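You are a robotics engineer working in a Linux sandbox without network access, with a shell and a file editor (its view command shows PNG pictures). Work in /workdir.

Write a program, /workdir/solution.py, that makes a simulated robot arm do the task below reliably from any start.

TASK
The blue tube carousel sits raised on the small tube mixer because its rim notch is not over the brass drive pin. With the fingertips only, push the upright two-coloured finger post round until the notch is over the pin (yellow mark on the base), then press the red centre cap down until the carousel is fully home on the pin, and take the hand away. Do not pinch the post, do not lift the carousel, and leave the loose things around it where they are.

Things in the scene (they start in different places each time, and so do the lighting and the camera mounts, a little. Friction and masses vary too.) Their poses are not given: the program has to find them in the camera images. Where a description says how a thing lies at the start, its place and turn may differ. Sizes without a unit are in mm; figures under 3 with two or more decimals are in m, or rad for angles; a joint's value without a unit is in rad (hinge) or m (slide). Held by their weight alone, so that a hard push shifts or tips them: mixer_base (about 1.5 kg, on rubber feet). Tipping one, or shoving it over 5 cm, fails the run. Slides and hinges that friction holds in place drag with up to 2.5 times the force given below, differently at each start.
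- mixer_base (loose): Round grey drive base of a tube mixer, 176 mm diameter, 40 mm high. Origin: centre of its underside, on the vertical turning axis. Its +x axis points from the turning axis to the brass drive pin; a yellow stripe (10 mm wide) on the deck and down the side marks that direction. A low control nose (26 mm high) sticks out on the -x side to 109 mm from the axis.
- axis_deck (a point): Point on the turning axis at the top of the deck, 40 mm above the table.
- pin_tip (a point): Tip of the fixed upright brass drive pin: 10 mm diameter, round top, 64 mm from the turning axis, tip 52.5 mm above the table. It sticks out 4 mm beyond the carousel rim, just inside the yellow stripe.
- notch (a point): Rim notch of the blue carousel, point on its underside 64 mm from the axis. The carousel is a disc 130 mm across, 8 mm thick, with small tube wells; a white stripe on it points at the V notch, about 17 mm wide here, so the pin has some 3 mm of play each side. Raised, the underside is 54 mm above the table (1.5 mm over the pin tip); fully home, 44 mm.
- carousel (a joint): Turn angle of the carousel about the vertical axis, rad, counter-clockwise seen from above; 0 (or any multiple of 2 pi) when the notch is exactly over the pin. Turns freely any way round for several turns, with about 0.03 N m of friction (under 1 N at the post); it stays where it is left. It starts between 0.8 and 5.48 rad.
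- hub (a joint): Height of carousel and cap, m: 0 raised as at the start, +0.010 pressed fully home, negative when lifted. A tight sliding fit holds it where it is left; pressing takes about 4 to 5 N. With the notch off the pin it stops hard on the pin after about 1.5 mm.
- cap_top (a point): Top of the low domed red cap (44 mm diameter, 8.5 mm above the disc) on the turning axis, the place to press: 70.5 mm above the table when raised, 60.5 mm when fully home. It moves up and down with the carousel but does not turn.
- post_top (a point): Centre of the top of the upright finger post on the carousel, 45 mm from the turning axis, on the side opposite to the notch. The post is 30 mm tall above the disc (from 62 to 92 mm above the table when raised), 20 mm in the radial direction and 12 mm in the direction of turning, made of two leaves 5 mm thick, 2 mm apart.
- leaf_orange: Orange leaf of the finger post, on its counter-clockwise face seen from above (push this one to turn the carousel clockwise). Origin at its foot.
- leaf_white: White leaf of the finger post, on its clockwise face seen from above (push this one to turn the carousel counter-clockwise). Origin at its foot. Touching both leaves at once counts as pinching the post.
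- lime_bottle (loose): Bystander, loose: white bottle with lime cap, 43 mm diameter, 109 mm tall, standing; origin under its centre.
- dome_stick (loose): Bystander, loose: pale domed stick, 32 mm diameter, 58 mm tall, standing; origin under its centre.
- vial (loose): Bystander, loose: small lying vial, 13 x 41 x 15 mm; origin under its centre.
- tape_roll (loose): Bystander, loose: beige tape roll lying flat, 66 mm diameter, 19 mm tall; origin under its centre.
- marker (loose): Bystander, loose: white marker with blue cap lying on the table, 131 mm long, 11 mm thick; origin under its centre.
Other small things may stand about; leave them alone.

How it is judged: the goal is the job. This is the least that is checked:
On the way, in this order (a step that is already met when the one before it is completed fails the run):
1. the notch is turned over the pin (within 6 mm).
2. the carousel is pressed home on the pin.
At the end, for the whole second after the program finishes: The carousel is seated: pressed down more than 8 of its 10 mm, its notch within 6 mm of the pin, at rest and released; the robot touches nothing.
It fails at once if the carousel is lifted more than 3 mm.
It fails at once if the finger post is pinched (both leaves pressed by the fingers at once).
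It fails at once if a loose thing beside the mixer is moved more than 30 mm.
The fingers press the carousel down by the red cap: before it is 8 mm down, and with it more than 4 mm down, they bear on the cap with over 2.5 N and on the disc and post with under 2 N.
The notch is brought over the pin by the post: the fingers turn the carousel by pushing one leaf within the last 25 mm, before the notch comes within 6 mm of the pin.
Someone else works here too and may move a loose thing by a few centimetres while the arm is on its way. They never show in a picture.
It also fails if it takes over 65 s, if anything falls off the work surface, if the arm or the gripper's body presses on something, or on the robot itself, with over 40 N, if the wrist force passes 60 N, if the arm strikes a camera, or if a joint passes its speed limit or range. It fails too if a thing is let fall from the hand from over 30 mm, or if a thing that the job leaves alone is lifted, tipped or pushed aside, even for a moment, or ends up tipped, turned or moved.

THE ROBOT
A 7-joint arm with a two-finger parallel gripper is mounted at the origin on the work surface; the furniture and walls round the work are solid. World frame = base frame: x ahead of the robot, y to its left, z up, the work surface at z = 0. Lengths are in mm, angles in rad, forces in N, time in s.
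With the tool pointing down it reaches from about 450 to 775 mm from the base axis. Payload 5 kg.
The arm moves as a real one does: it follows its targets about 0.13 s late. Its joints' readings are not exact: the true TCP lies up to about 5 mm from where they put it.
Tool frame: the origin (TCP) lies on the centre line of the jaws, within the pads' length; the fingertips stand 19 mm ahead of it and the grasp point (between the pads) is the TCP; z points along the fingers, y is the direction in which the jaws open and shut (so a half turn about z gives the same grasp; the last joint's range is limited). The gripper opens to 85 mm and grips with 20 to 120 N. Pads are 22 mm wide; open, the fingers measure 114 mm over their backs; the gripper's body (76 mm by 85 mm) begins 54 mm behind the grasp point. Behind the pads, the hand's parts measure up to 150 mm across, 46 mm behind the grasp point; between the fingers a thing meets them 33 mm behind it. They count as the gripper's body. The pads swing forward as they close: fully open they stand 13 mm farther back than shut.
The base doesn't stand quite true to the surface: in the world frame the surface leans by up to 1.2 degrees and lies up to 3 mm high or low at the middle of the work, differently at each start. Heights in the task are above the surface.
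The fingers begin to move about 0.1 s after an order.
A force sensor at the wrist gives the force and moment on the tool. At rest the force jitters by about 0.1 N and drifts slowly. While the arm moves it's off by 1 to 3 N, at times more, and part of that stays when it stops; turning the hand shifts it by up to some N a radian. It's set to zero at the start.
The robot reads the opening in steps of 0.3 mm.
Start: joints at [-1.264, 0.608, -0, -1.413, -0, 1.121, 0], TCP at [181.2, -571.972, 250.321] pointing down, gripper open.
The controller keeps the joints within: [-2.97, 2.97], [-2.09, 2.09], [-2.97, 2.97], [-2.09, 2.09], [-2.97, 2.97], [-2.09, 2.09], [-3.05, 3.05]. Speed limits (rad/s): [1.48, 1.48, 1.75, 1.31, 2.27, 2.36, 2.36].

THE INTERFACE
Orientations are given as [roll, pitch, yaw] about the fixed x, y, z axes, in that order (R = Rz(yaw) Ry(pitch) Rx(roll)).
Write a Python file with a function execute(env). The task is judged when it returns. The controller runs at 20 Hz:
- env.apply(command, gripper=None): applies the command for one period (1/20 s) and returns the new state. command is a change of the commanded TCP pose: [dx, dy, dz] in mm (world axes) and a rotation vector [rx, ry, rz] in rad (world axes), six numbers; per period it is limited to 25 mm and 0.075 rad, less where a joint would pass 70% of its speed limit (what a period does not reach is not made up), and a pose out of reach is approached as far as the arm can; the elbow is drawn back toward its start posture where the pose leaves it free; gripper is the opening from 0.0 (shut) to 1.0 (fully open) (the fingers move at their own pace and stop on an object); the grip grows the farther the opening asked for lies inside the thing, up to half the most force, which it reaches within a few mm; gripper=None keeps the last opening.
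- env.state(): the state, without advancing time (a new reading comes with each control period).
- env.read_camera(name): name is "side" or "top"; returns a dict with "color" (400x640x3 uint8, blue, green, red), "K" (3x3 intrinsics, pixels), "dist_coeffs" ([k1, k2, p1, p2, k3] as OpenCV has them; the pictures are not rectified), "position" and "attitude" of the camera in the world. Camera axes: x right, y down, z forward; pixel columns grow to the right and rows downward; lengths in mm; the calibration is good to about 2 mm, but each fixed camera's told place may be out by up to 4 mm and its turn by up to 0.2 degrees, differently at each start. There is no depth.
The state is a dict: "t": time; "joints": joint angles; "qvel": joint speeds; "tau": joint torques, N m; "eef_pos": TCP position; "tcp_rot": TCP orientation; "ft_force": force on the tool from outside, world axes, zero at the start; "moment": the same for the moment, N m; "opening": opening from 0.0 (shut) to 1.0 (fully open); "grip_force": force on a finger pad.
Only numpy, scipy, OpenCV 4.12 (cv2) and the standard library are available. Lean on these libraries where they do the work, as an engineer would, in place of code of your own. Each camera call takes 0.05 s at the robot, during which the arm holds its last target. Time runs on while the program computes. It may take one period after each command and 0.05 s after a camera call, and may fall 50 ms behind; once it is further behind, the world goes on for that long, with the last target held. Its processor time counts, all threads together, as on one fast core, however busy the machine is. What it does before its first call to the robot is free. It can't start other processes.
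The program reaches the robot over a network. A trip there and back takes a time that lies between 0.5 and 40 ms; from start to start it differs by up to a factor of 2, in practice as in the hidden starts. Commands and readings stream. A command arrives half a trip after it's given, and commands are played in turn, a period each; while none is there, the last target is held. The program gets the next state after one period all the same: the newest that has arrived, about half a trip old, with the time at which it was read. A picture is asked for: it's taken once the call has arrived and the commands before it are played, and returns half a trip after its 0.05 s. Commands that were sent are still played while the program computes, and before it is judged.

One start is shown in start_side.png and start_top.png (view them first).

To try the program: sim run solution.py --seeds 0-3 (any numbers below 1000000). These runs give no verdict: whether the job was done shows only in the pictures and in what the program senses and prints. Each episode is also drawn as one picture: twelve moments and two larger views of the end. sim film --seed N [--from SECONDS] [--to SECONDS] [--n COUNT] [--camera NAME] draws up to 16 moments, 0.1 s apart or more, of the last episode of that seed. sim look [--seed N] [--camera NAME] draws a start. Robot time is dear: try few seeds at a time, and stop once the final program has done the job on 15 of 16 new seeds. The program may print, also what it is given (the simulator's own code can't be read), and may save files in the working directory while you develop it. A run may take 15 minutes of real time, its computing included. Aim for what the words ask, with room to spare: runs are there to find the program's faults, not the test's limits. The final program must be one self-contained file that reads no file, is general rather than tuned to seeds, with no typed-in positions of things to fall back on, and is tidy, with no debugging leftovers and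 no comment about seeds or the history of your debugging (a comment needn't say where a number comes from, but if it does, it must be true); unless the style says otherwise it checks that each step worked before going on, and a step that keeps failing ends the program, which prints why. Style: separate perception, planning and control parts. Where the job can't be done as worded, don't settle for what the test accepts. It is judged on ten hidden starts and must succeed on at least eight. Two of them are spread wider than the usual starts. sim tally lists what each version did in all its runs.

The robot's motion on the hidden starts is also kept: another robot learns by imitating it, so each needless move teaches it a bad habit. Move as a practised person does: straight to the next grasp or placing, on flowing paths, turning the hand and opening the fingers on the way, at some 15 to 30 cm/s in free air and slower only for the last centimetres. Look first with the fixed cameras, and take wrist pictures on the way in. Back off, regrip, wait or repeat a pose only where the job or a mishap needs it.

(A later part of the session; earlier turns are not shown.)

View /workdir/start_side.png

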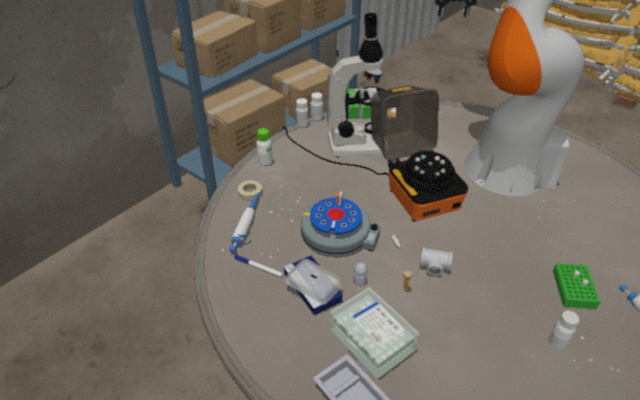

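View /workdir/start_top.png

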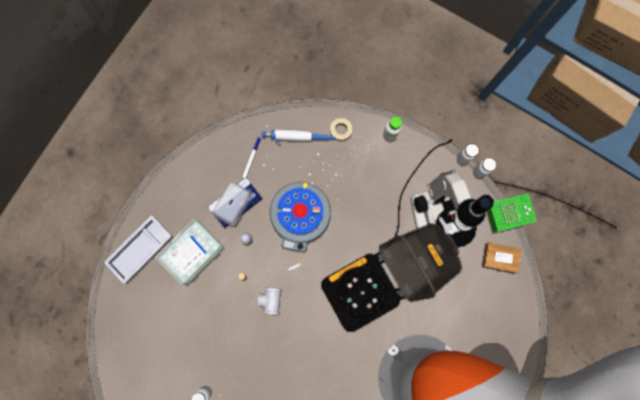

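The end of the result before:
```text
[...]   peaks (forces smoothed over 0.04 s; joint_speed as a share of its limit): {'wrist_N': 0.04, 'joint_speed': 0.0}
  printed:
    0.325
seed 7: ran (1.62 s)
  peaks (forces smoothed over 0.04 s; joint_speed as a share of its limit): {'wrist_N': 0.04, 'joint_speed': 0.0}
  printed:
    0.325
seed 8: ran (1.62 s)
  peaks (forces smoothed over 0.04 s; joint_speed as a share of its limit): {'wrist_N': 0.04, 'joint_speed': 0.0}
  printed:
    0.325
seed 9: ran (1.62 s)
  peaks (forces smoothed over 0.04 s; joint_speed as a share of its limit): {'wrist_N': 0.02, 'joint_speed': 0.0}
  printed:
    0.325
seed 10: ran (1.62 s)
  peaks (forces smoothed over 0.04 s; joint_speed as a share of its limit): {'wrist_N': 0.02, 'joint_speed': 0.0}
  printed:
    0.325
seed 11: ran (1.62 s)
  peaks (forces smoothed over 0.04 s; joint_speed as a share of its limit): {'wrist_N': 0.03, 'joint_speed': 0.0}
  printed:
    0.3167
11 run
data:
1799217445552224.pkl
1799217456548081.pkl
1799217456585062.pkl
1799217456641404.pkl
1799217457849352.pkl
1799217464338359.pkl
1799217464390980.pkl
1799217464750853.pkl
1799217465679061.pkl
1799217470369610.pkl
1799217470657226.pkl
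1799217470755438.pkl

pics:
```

```bash
cd /workdir; cat > v.py <<'E'
import pickle,glob,cv2,numpy as np
D=[pickle.load(open(f,'rb')) for f in sorted(glob.glob('data/*.pkl'))]
for n in('side','top'):
    ims=[d[n][0]['color'] for d in D]
    cv2.imwrite(f'all_{n}.png',np.vstack([np.hstack(ims[i*3:i*3+3]) for i in range(4)]))
    for d in D: print(n,d[n][0]['position'].round(0),d[n][0]['attitude'].round(3),d[n][0]['K'][0].round(1),d[n][0]['dist_coeffs'][0].round(3), np.std(d[n][0]['color'].astype(float)-d[n][1]['color']).round(2))
E
python v.py
```

View /workdir/all_top.png

View /workdir/all_side.png

```text
side [ 354. 1313.  919.] [-2.247  0.012 -3.023] [524.5   0.  327.3] -0.044 3.2
side [ 372. 1309.  935.] [-2.268  0.024 -3.026] [524.5   0.  327.3] -0.044 3.02
side [ 335. 1314.  919.] [-2.263e+00 -1.000e-03 -2.981e+00] [524.5   0.  327.3] -0.044 3.37
side [ 387. 1330.  928.] [-2.252 -0.01  -3.039] [524.5   0.  327.3] -0.044 3.15
side [ 371. 1334.  929.] [-2.237 -0.033 -2.987] [524.5   0.  327.3] -0.044 3.3
side [ 384. 1303.  929.] [-2.279  0.018 -3.05 ] [524.5   0.  327.3] -0.044 3.43
side [ 371. 1313.  935.] [-2.276 -0.014 -3.009] [524.5   0.  327.3] -0.044 3.34
side [ 347. 1288.  914.] [-2.256 -0.006 -2.994] [524.5   0.  327.3] -0.044 3.01
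side [ 389. 1334.  919.] [-2.25   0.005 -3.028] [524.5   0.  327.3] -0.044 2.98
side [ 351. 1327.  897.] [-2.237 -0.006 -2.994] [524.5   0.  327.3] -0.044 3.03
side [ 385. 1309.  906.] [-2.261 -0.031 -2.99 ] [524.5   0.  327.3] -0.044 2.98
side [ 381. 1335.  914.] [-2.245 -0.037 -3.009] [524.5   0.  327.3] -0.044 2.95
top [ 293.  302. 1382.] [-2.979  0.009 -1.567] [483.4   0.  317.4] -0.103 1.97
top [ 275.  280. 1402.] [-2.981  0.021 -1.6  ] [483.4   0.  317.4] -0.103 1.97
top [ 267.  291. 1392.] [-2.977  0.012 -1.583] [483.4   0.  317.4] -0.103 1.98
top [ 318.  307. 1380.] [-3.02  -0.007 -1.59 ] [483.4   0.  317.4] -0.103 1.99
top [ 313.  309. 1379.] [-2.989 -0.008 -1.602] [483.4   0.  317.4] -0.103 1.97
top [ 271.  281. 1403.] [-2.973  0.016 -1.589] [483.4   0.  317.4] -0.103 2.01
top [ 299.  281. 1408.] [-3.002  0.006 -1.548] [483.4   0.  317.4] -0.103 2.04
top [ 284.  294. 1372.] [-2.989 -0.009 -1.587] [483.4   0.  317.4] -0.103 2.07
top [ 279.  315. 1395.] [-2.975 -0.012 -1.599] [483.4   0.  317.4] -0.103 1.97
top [ 262.  313. 1369.] [-2.954 -0.007 -1.561] [483.4   0.  317.4] -0.103 1.99
top [ 286.  309. 1402.] [-2.983  0.005 -1.56 ] [483.4   0.  317.4] -0.103 2.01
top [ 302.  292. 1411.] [-3.    -0.004 -1.599] [483.4   0.  317.4] -0.103 1.92
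```

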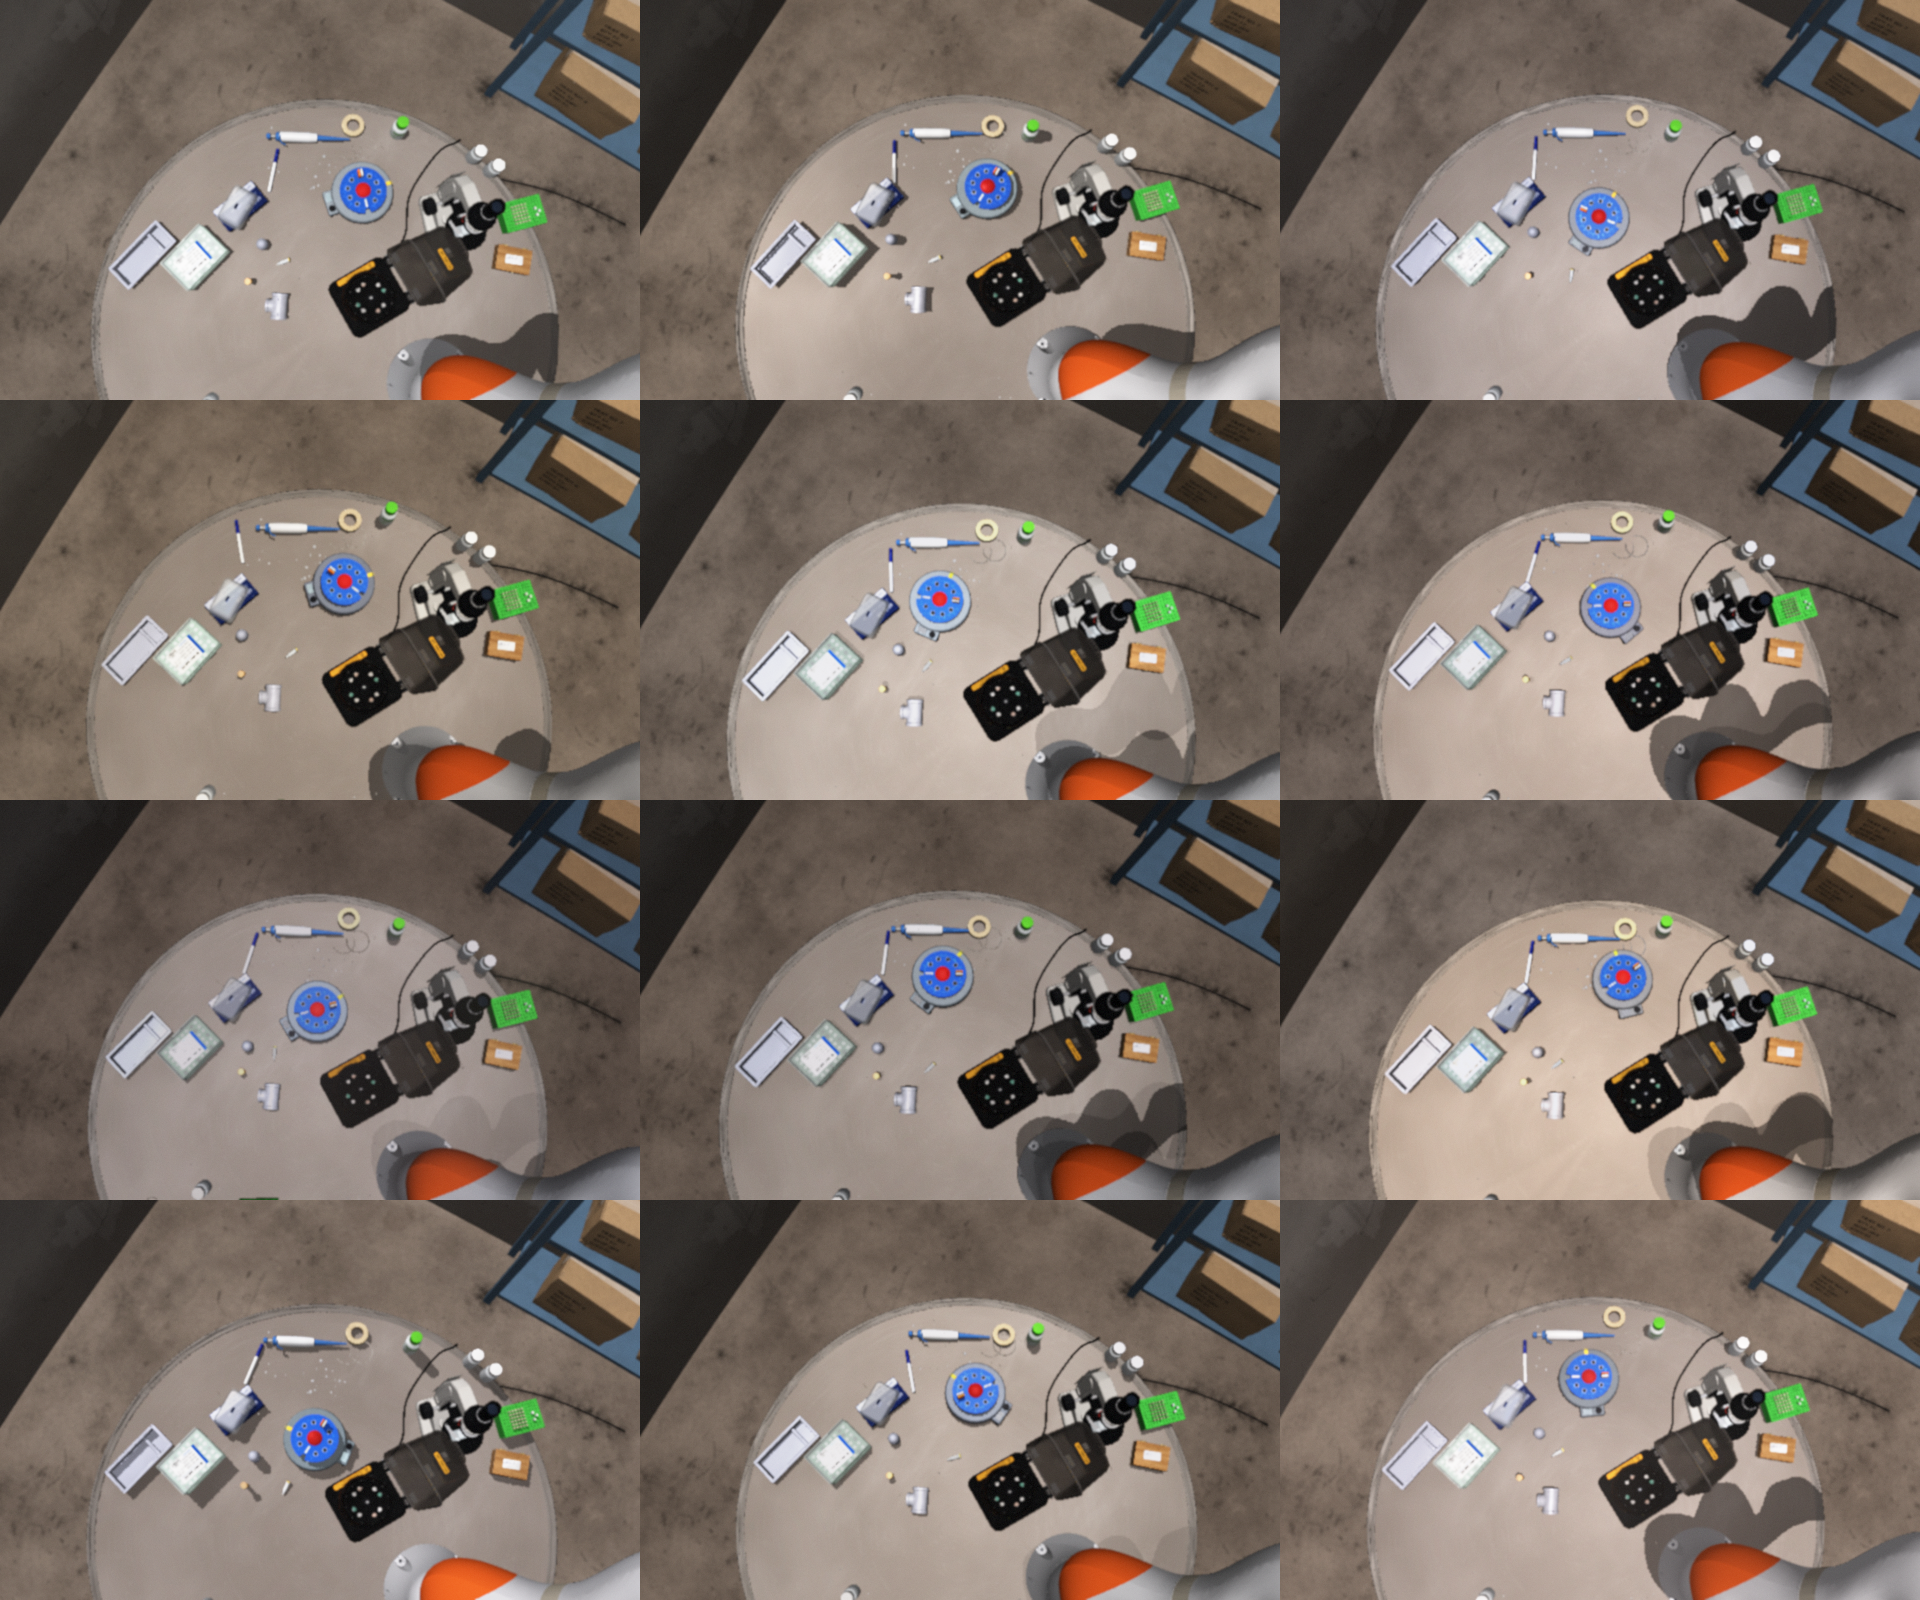

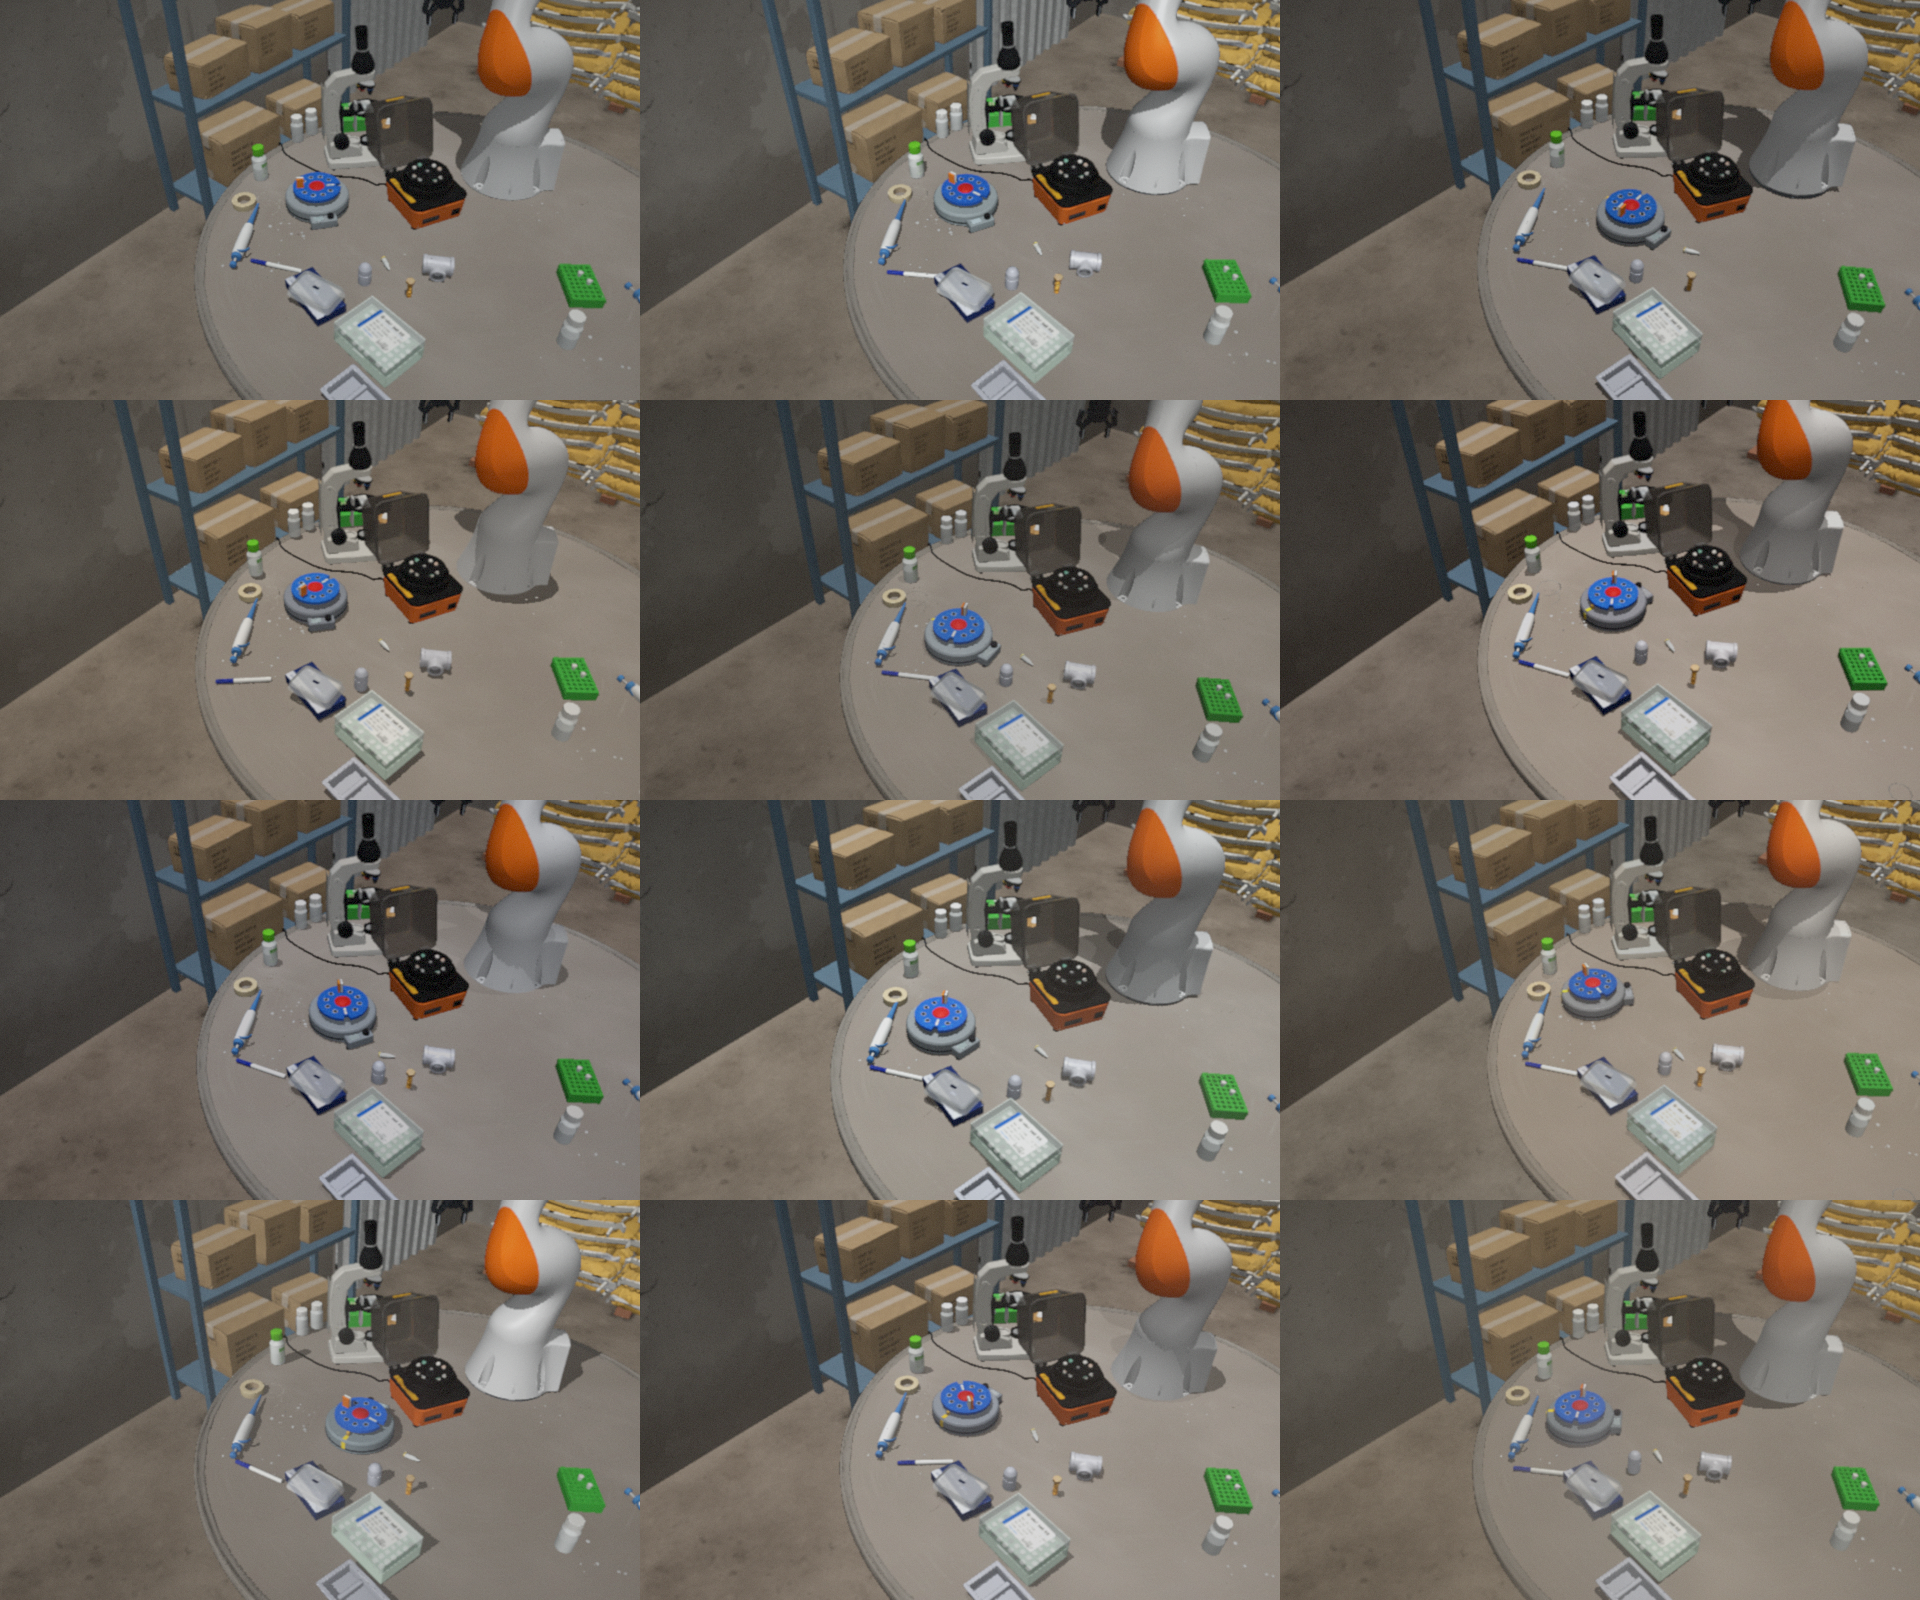

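```bash
cd /workdir; cat > c.py <<'E'
import pickle,glob,cv2,numpy as np
from scipy.spatial.transform import Rotation as Ro
D=[pickle.load(open(f,'rb')) for f in sorted(glob.glob('data/*.pkl'))]
def proj(c,P):
    R=Ro.from_euler('xyz',c['attitude']).as_matrix()
    q=(np.asarray(P,float)-c['position'])@R
    x=q[...,:2]/q[...,2:]; r2=(x**2).sum(-1,keepdims=True)
    return x*(1+c['dist_coeffs'][0]*r2)*c['K'][0,0]+c['K'][:2,2]
def ray(c,uv):
    R=Ro.from_euler('xyz',c['attitude']).as_matrix()
    x=cv2.undistortPoints(np.array([[uv]],float),c['K'],c['dist_coeffs'])[0,0]
    return R@np.r_[x,1]
def onz(c,uv,z):
    r=ray(c,uv); return c['position']+r*(z-c['position'][2])/r[2]
def tri(d,a,b):
    A=np.zeros((3,3));B=np.zeros(3)
    for c,uv in((d['top'][0],a),(d['side'][0],b)):
        r=ray(c,uv);r/=np.linalg.norm(r);M=np.eye(3)-np.outer(r,r);A+=M;B+=M@c['position']
    return np.linalg.solve(A,B)
def cap(im):
    h=cv2.cvtColor(im,cv2.COLOR_BGR2HSV)
    blue=((h[...,0]>100)&(h[...,0]<125)&(h[...,1]>110)&(h[...,2]>90)).astype(np.float32)
    red=(((h[...,0]<5)|(h[...,0]>170))&(h[...,1]>130)&(h[...,2]>90)).astype(np.uint8)
    n,l,st,ce=cv2.connectedComponentsWithStats(red)
    b=cv2.blur(blue,(35,35))
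    i=max(range(1,n),key=lambda i:b[int(ce[i][1]),int(ce[i][0])]*min(st[i,4],100))
    return ce[i]
if __name__=='__main__':
  for n in('top','side'):
    T=[]
    for d in D:
        c=d[n][0]; uv=cap(c['color'])
        if n=='top': print(onz(c,uv,67).round(1),onz(d['side'][0],cap(d['side'][0]['color']),67).round(1),tri(d,uv,cap(d['side'][0]['color'])).round(1))
        im=np.mean([k['color'] for k in d[n]],0).astype(np.uint8)
        T.append(cv2.resize(cv2.getRectSubPix(im,(96,96),tuple(uv.round()+[.5,.5])),None,fx=5,fy=5,interpolation=cv2.INTER_CUBIC))
    cv2.imwrite(f'z_{n}.png',np.vstack([np.hstack(T[i*4:i*4+4]) for i in range(3)]))
  d=D[0]
  print('scope top',tri(d,(498,206),(362,28)),'lid',tri(d,(447,258),(398,98)))
E
python c.py
```

View /workdir/z_top.png

View /workdir/z_side.png

```text
[532.1 189.   67. ] [526.6 203.   67. ] [531.5 188.1  55.9]
[522.9 217.   67. ] [524.7 234.8  67. ] [526.5 216.3  51.9]
[437.2 301.6  67. ] [435.5 308.9  67. ] [437.1 301.7  61. ]
[523.4 221.2  67. ] [525.8 219.8  67. ] [524.5 221.3  68. ]
[514.  342.6  67. ] [519.4 347.   67. ] [517.3 342.8  63. ]
[478.2 262.4  67. ] [480.1 268.5  67. ] [479.9 262.3  61.7]
[456.5 294.   67. ] [455.7 299.7  67. ] [456.6 294.1  62.3]
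[554.5 319.6  67. ] [553.2 322.   67. ] [554.3 319.7  65. ]
[560.9 220.6  67. ] [561.3 216.9  67. ] [560.5 220.8  70. ]
[401.  313.5  67. ] [413.8 321.5  67. ] [408.1 313.3  59.5]
[523.  268.8  67. ] [522.7 283.8  67. ] [525.  268.4  54.4]
[557.1 304.4  67. ] [557.5 314.   67. ] [558.9 304.5  59.1]
scope top [434.07348713 -62.99759454 402.37224426] lid [329.87818171   5.16297372 235.15606924]
```

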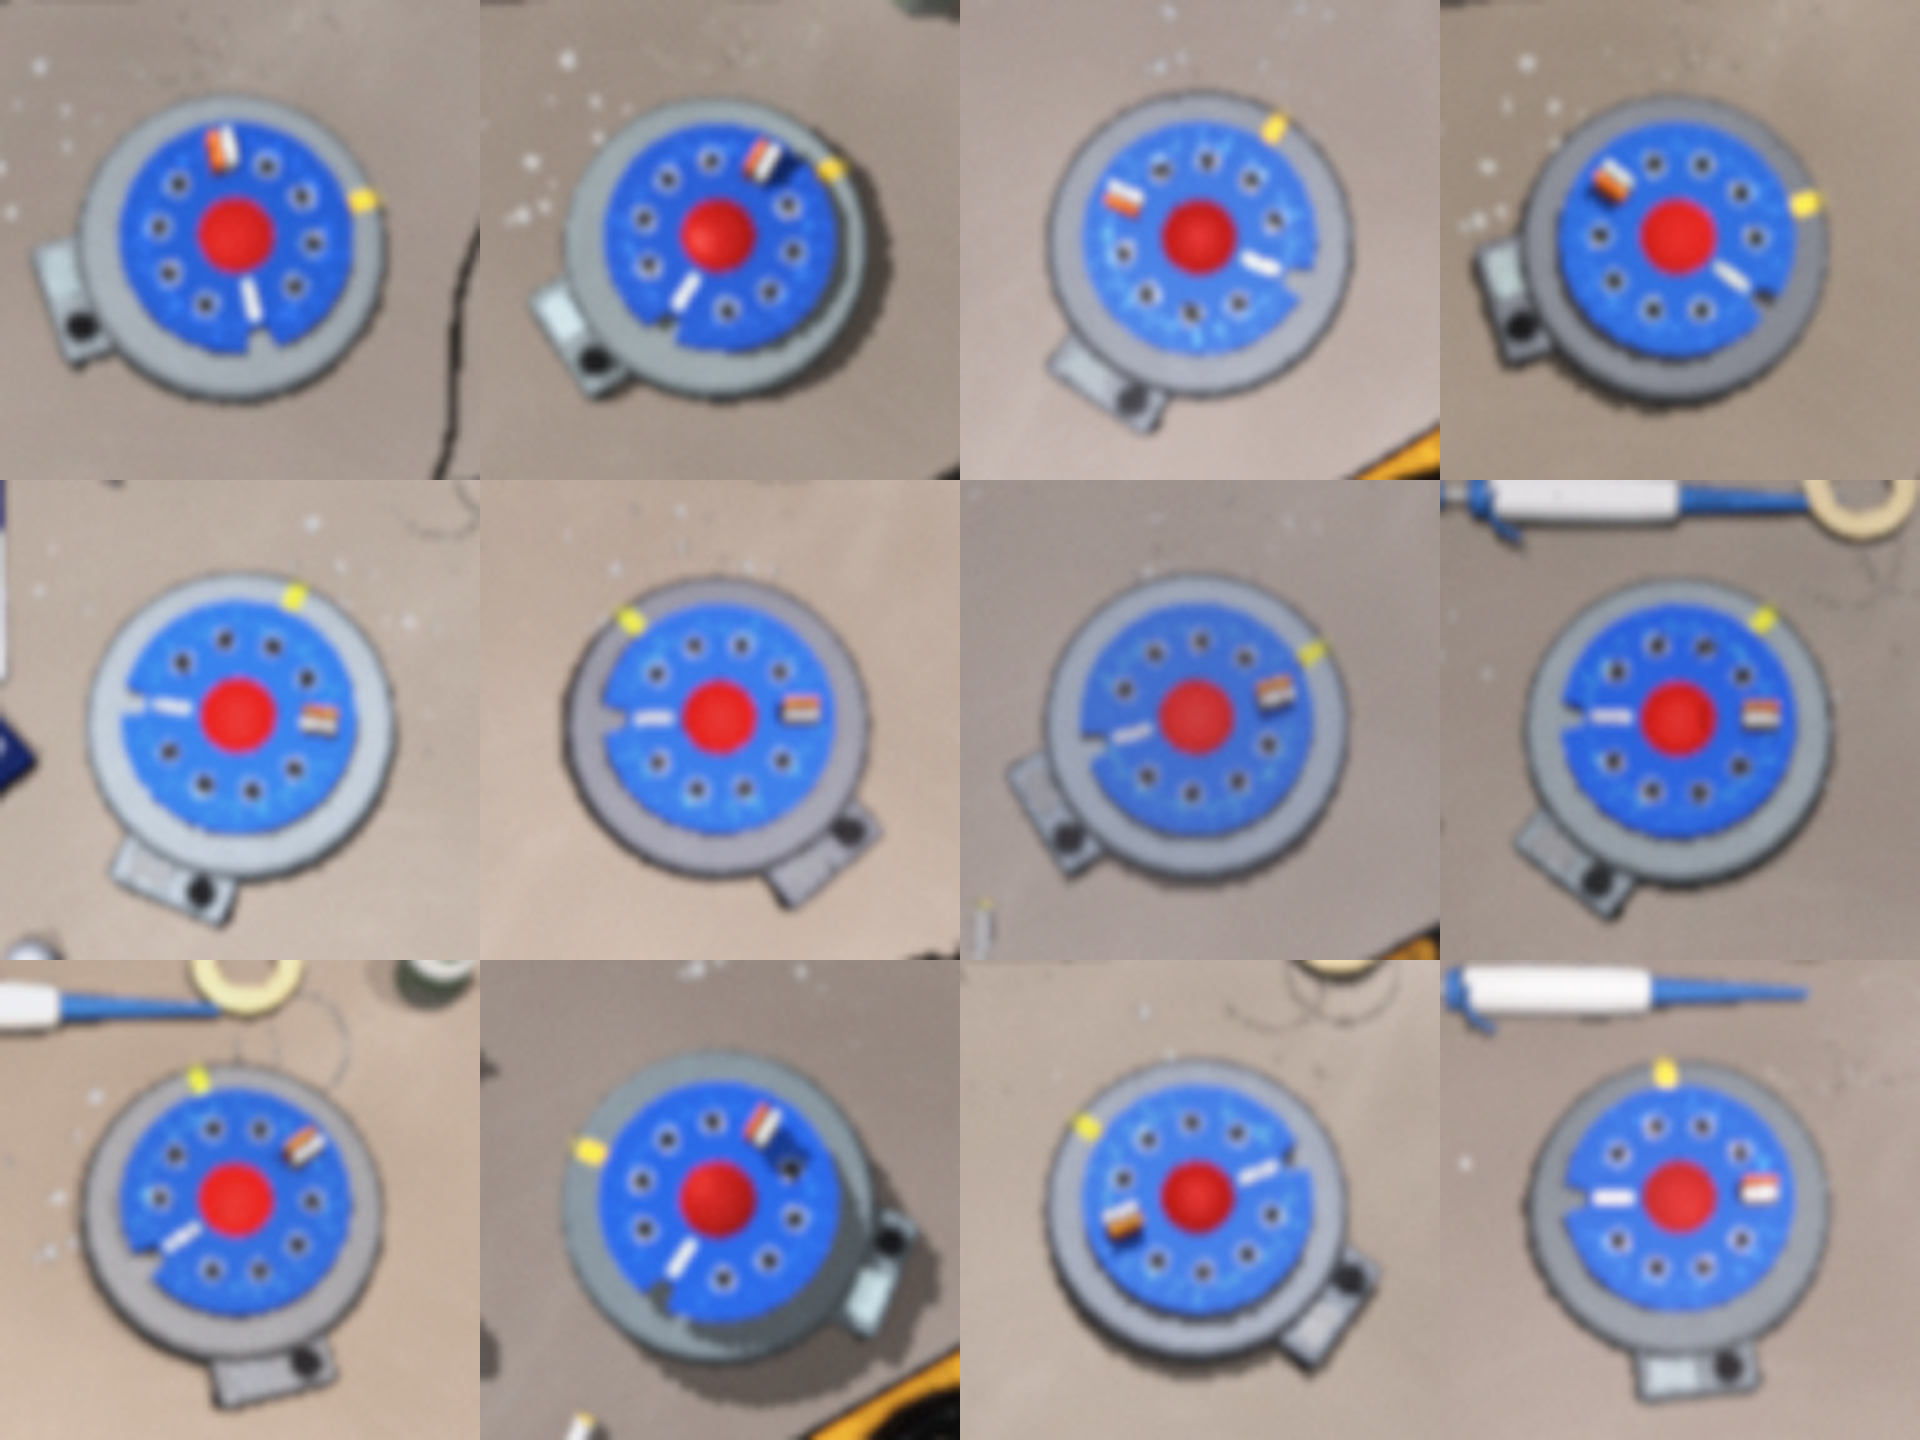

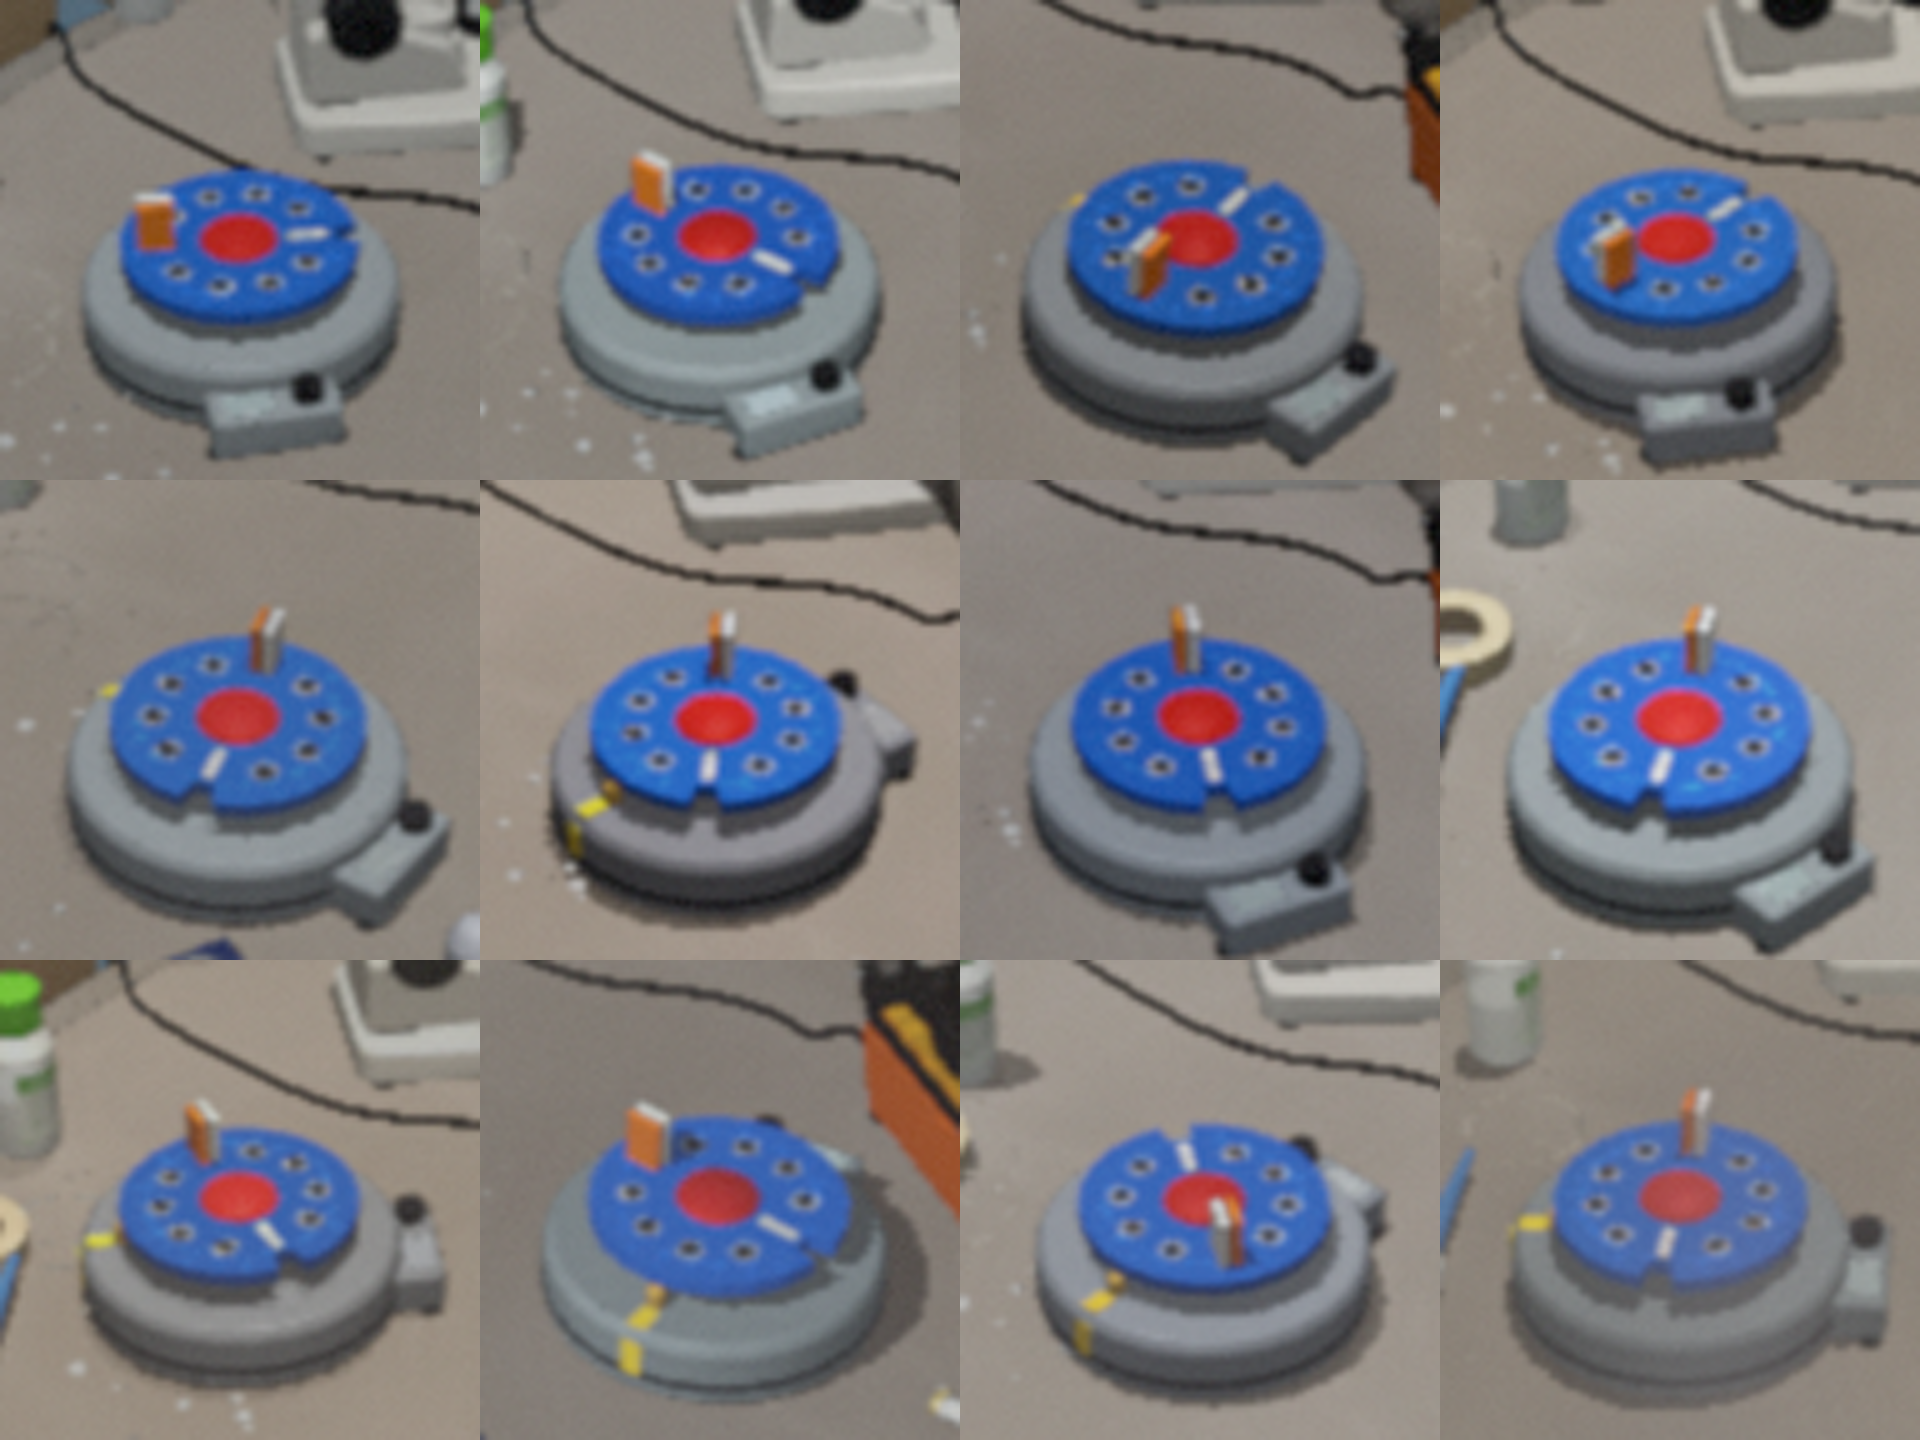

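```bash
cd /workdir; cat > g.py <<'E'
from c import *
g=np.arange(-120,120.01,.25); X,Y=np.meshgrid(g,-g)
def rect(c,im,ctr,th,z):
    P=np.stack([ctr[0]+X*np.cos(th)-Y*np.sin(th),ctr[1]+X*np.sin(th)+Y*np.cos(th),0*X+z],-1)
    uv=proj(c,P).astype(np.float32); return cv2.remap(im,uv[...,0],uv[...,1],cv2.INTER_CUBIC)
A=[];B=[]
R=np.hypot(X,Y);AN=np.arctan2(Y,X)
for d in D:
    c=d['top'][0]; im=np.mean([k['color'] for k in d['top']],0).astype(np.float32)
    ctr=onz(c,cap(c['color']),65)
    r=rect(c,im,ctr,0,65); w=np.clip(r[...,2]-r[...,0]-20,0,60)*(R<28); ctr[:2]+=[(w*X).sum()/w.sum(),(w*Y).sum()/w.sum()]
    r=rect(c,im,ctr,0,62); w=np.clip(r.min(-1)-130,0,None)*(R>26)*(R<33); th=np.angle((w*np.exp(1j*AN)).sum())
    w=np.clip(r.min(-1)-130,0,None)*(R>26)*(R<48)*(np.cos(AN-th)>.95); th=np.angle((w*np.exp(1j*AN)).sum())
    A.append(rect(c,im,ctr,th,62))
    r=rect(c,im,ctr,0,40); w=np.clip(np.minimum(r[...,1],r[...,2])-r[...,0]-30,0,None)*(R>62)*(R<92); ph=np.angle((w*np.exp(1j*AN)).sum())
    B.append(rect(c,im,ctr,ph,38)); print(ctr.round(1),round(th,3),round(ph,3))
A=np.mean(A,0);B=np.mean(B,0)
for I in(A,B):
  for k in range(0,961,80): I[k,::4]=255; I[::4,k]=255
cv2.imwrite('t.png',np.hstack([A,B]))
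w=np.clip(130-A[...,0],0,None)*(R<55)*(R>30)
n,l,st,ce=cv2.connectedComponentsWithStats((w>0).astype(np.uint8))
for p in ce[1:]:
    x,y=p[0]/4-120,120-p[1]/4; print(np.hypot(x,y).round(1),np.degrees(np.arctan2(y,x)).round(1))
d=D[0]
cv2.imwrite('o.png',np.hstack([cv2.resize(d['top'][0]['color'][60:360,320:640],None,fx=3,fy=3,interpolation=cv2.INTER_CUBIC),cv2.resize(d['side'][0]['color'][0:300,160:480],None,fx=3,fy=3,interpolation=cv2.INTER_CUBIC)]))
E
python g.py
```

View /workdir/t.png

View /workdir/o.png

```text
[532.5 189.   65. ] -2.914 -1.252
[523.7 217.1  65. ] 2.59 -1.028
[437.5 301.5  65. ] -1.991 -0.59
[523.8 220.9  65. ] -2.224 -1.289
[514.6 342.7  65. ] 1.393 -0.438
[478.6 262.3  65. ] 1.548 0.68
[456.8 294.2  65. ] 1.841 -1.008
[554.8 319.6  65. ] 1.499 -0.668
[561.4 220.4  65. ] 2.144 0.22
[401.3 313.5  65. ] 2.61 1.19
[523.3 268.8  65. ] -1.161 0.954
[557.8 304.3  65. ] 1.539 0.086
42.9 108.2
42.8 72.3
43.1 144.2
43.0 36.2
41.4 -178.9
42.9 -36.0
42.9 -144.1
43.0 -108.3
42.9 -72.2
[ WARN:0@5.364] global loadsave.cpp:1063 imwrite_ Unsupported depth image for selected encoder is fallbacked to CV_8U.
```

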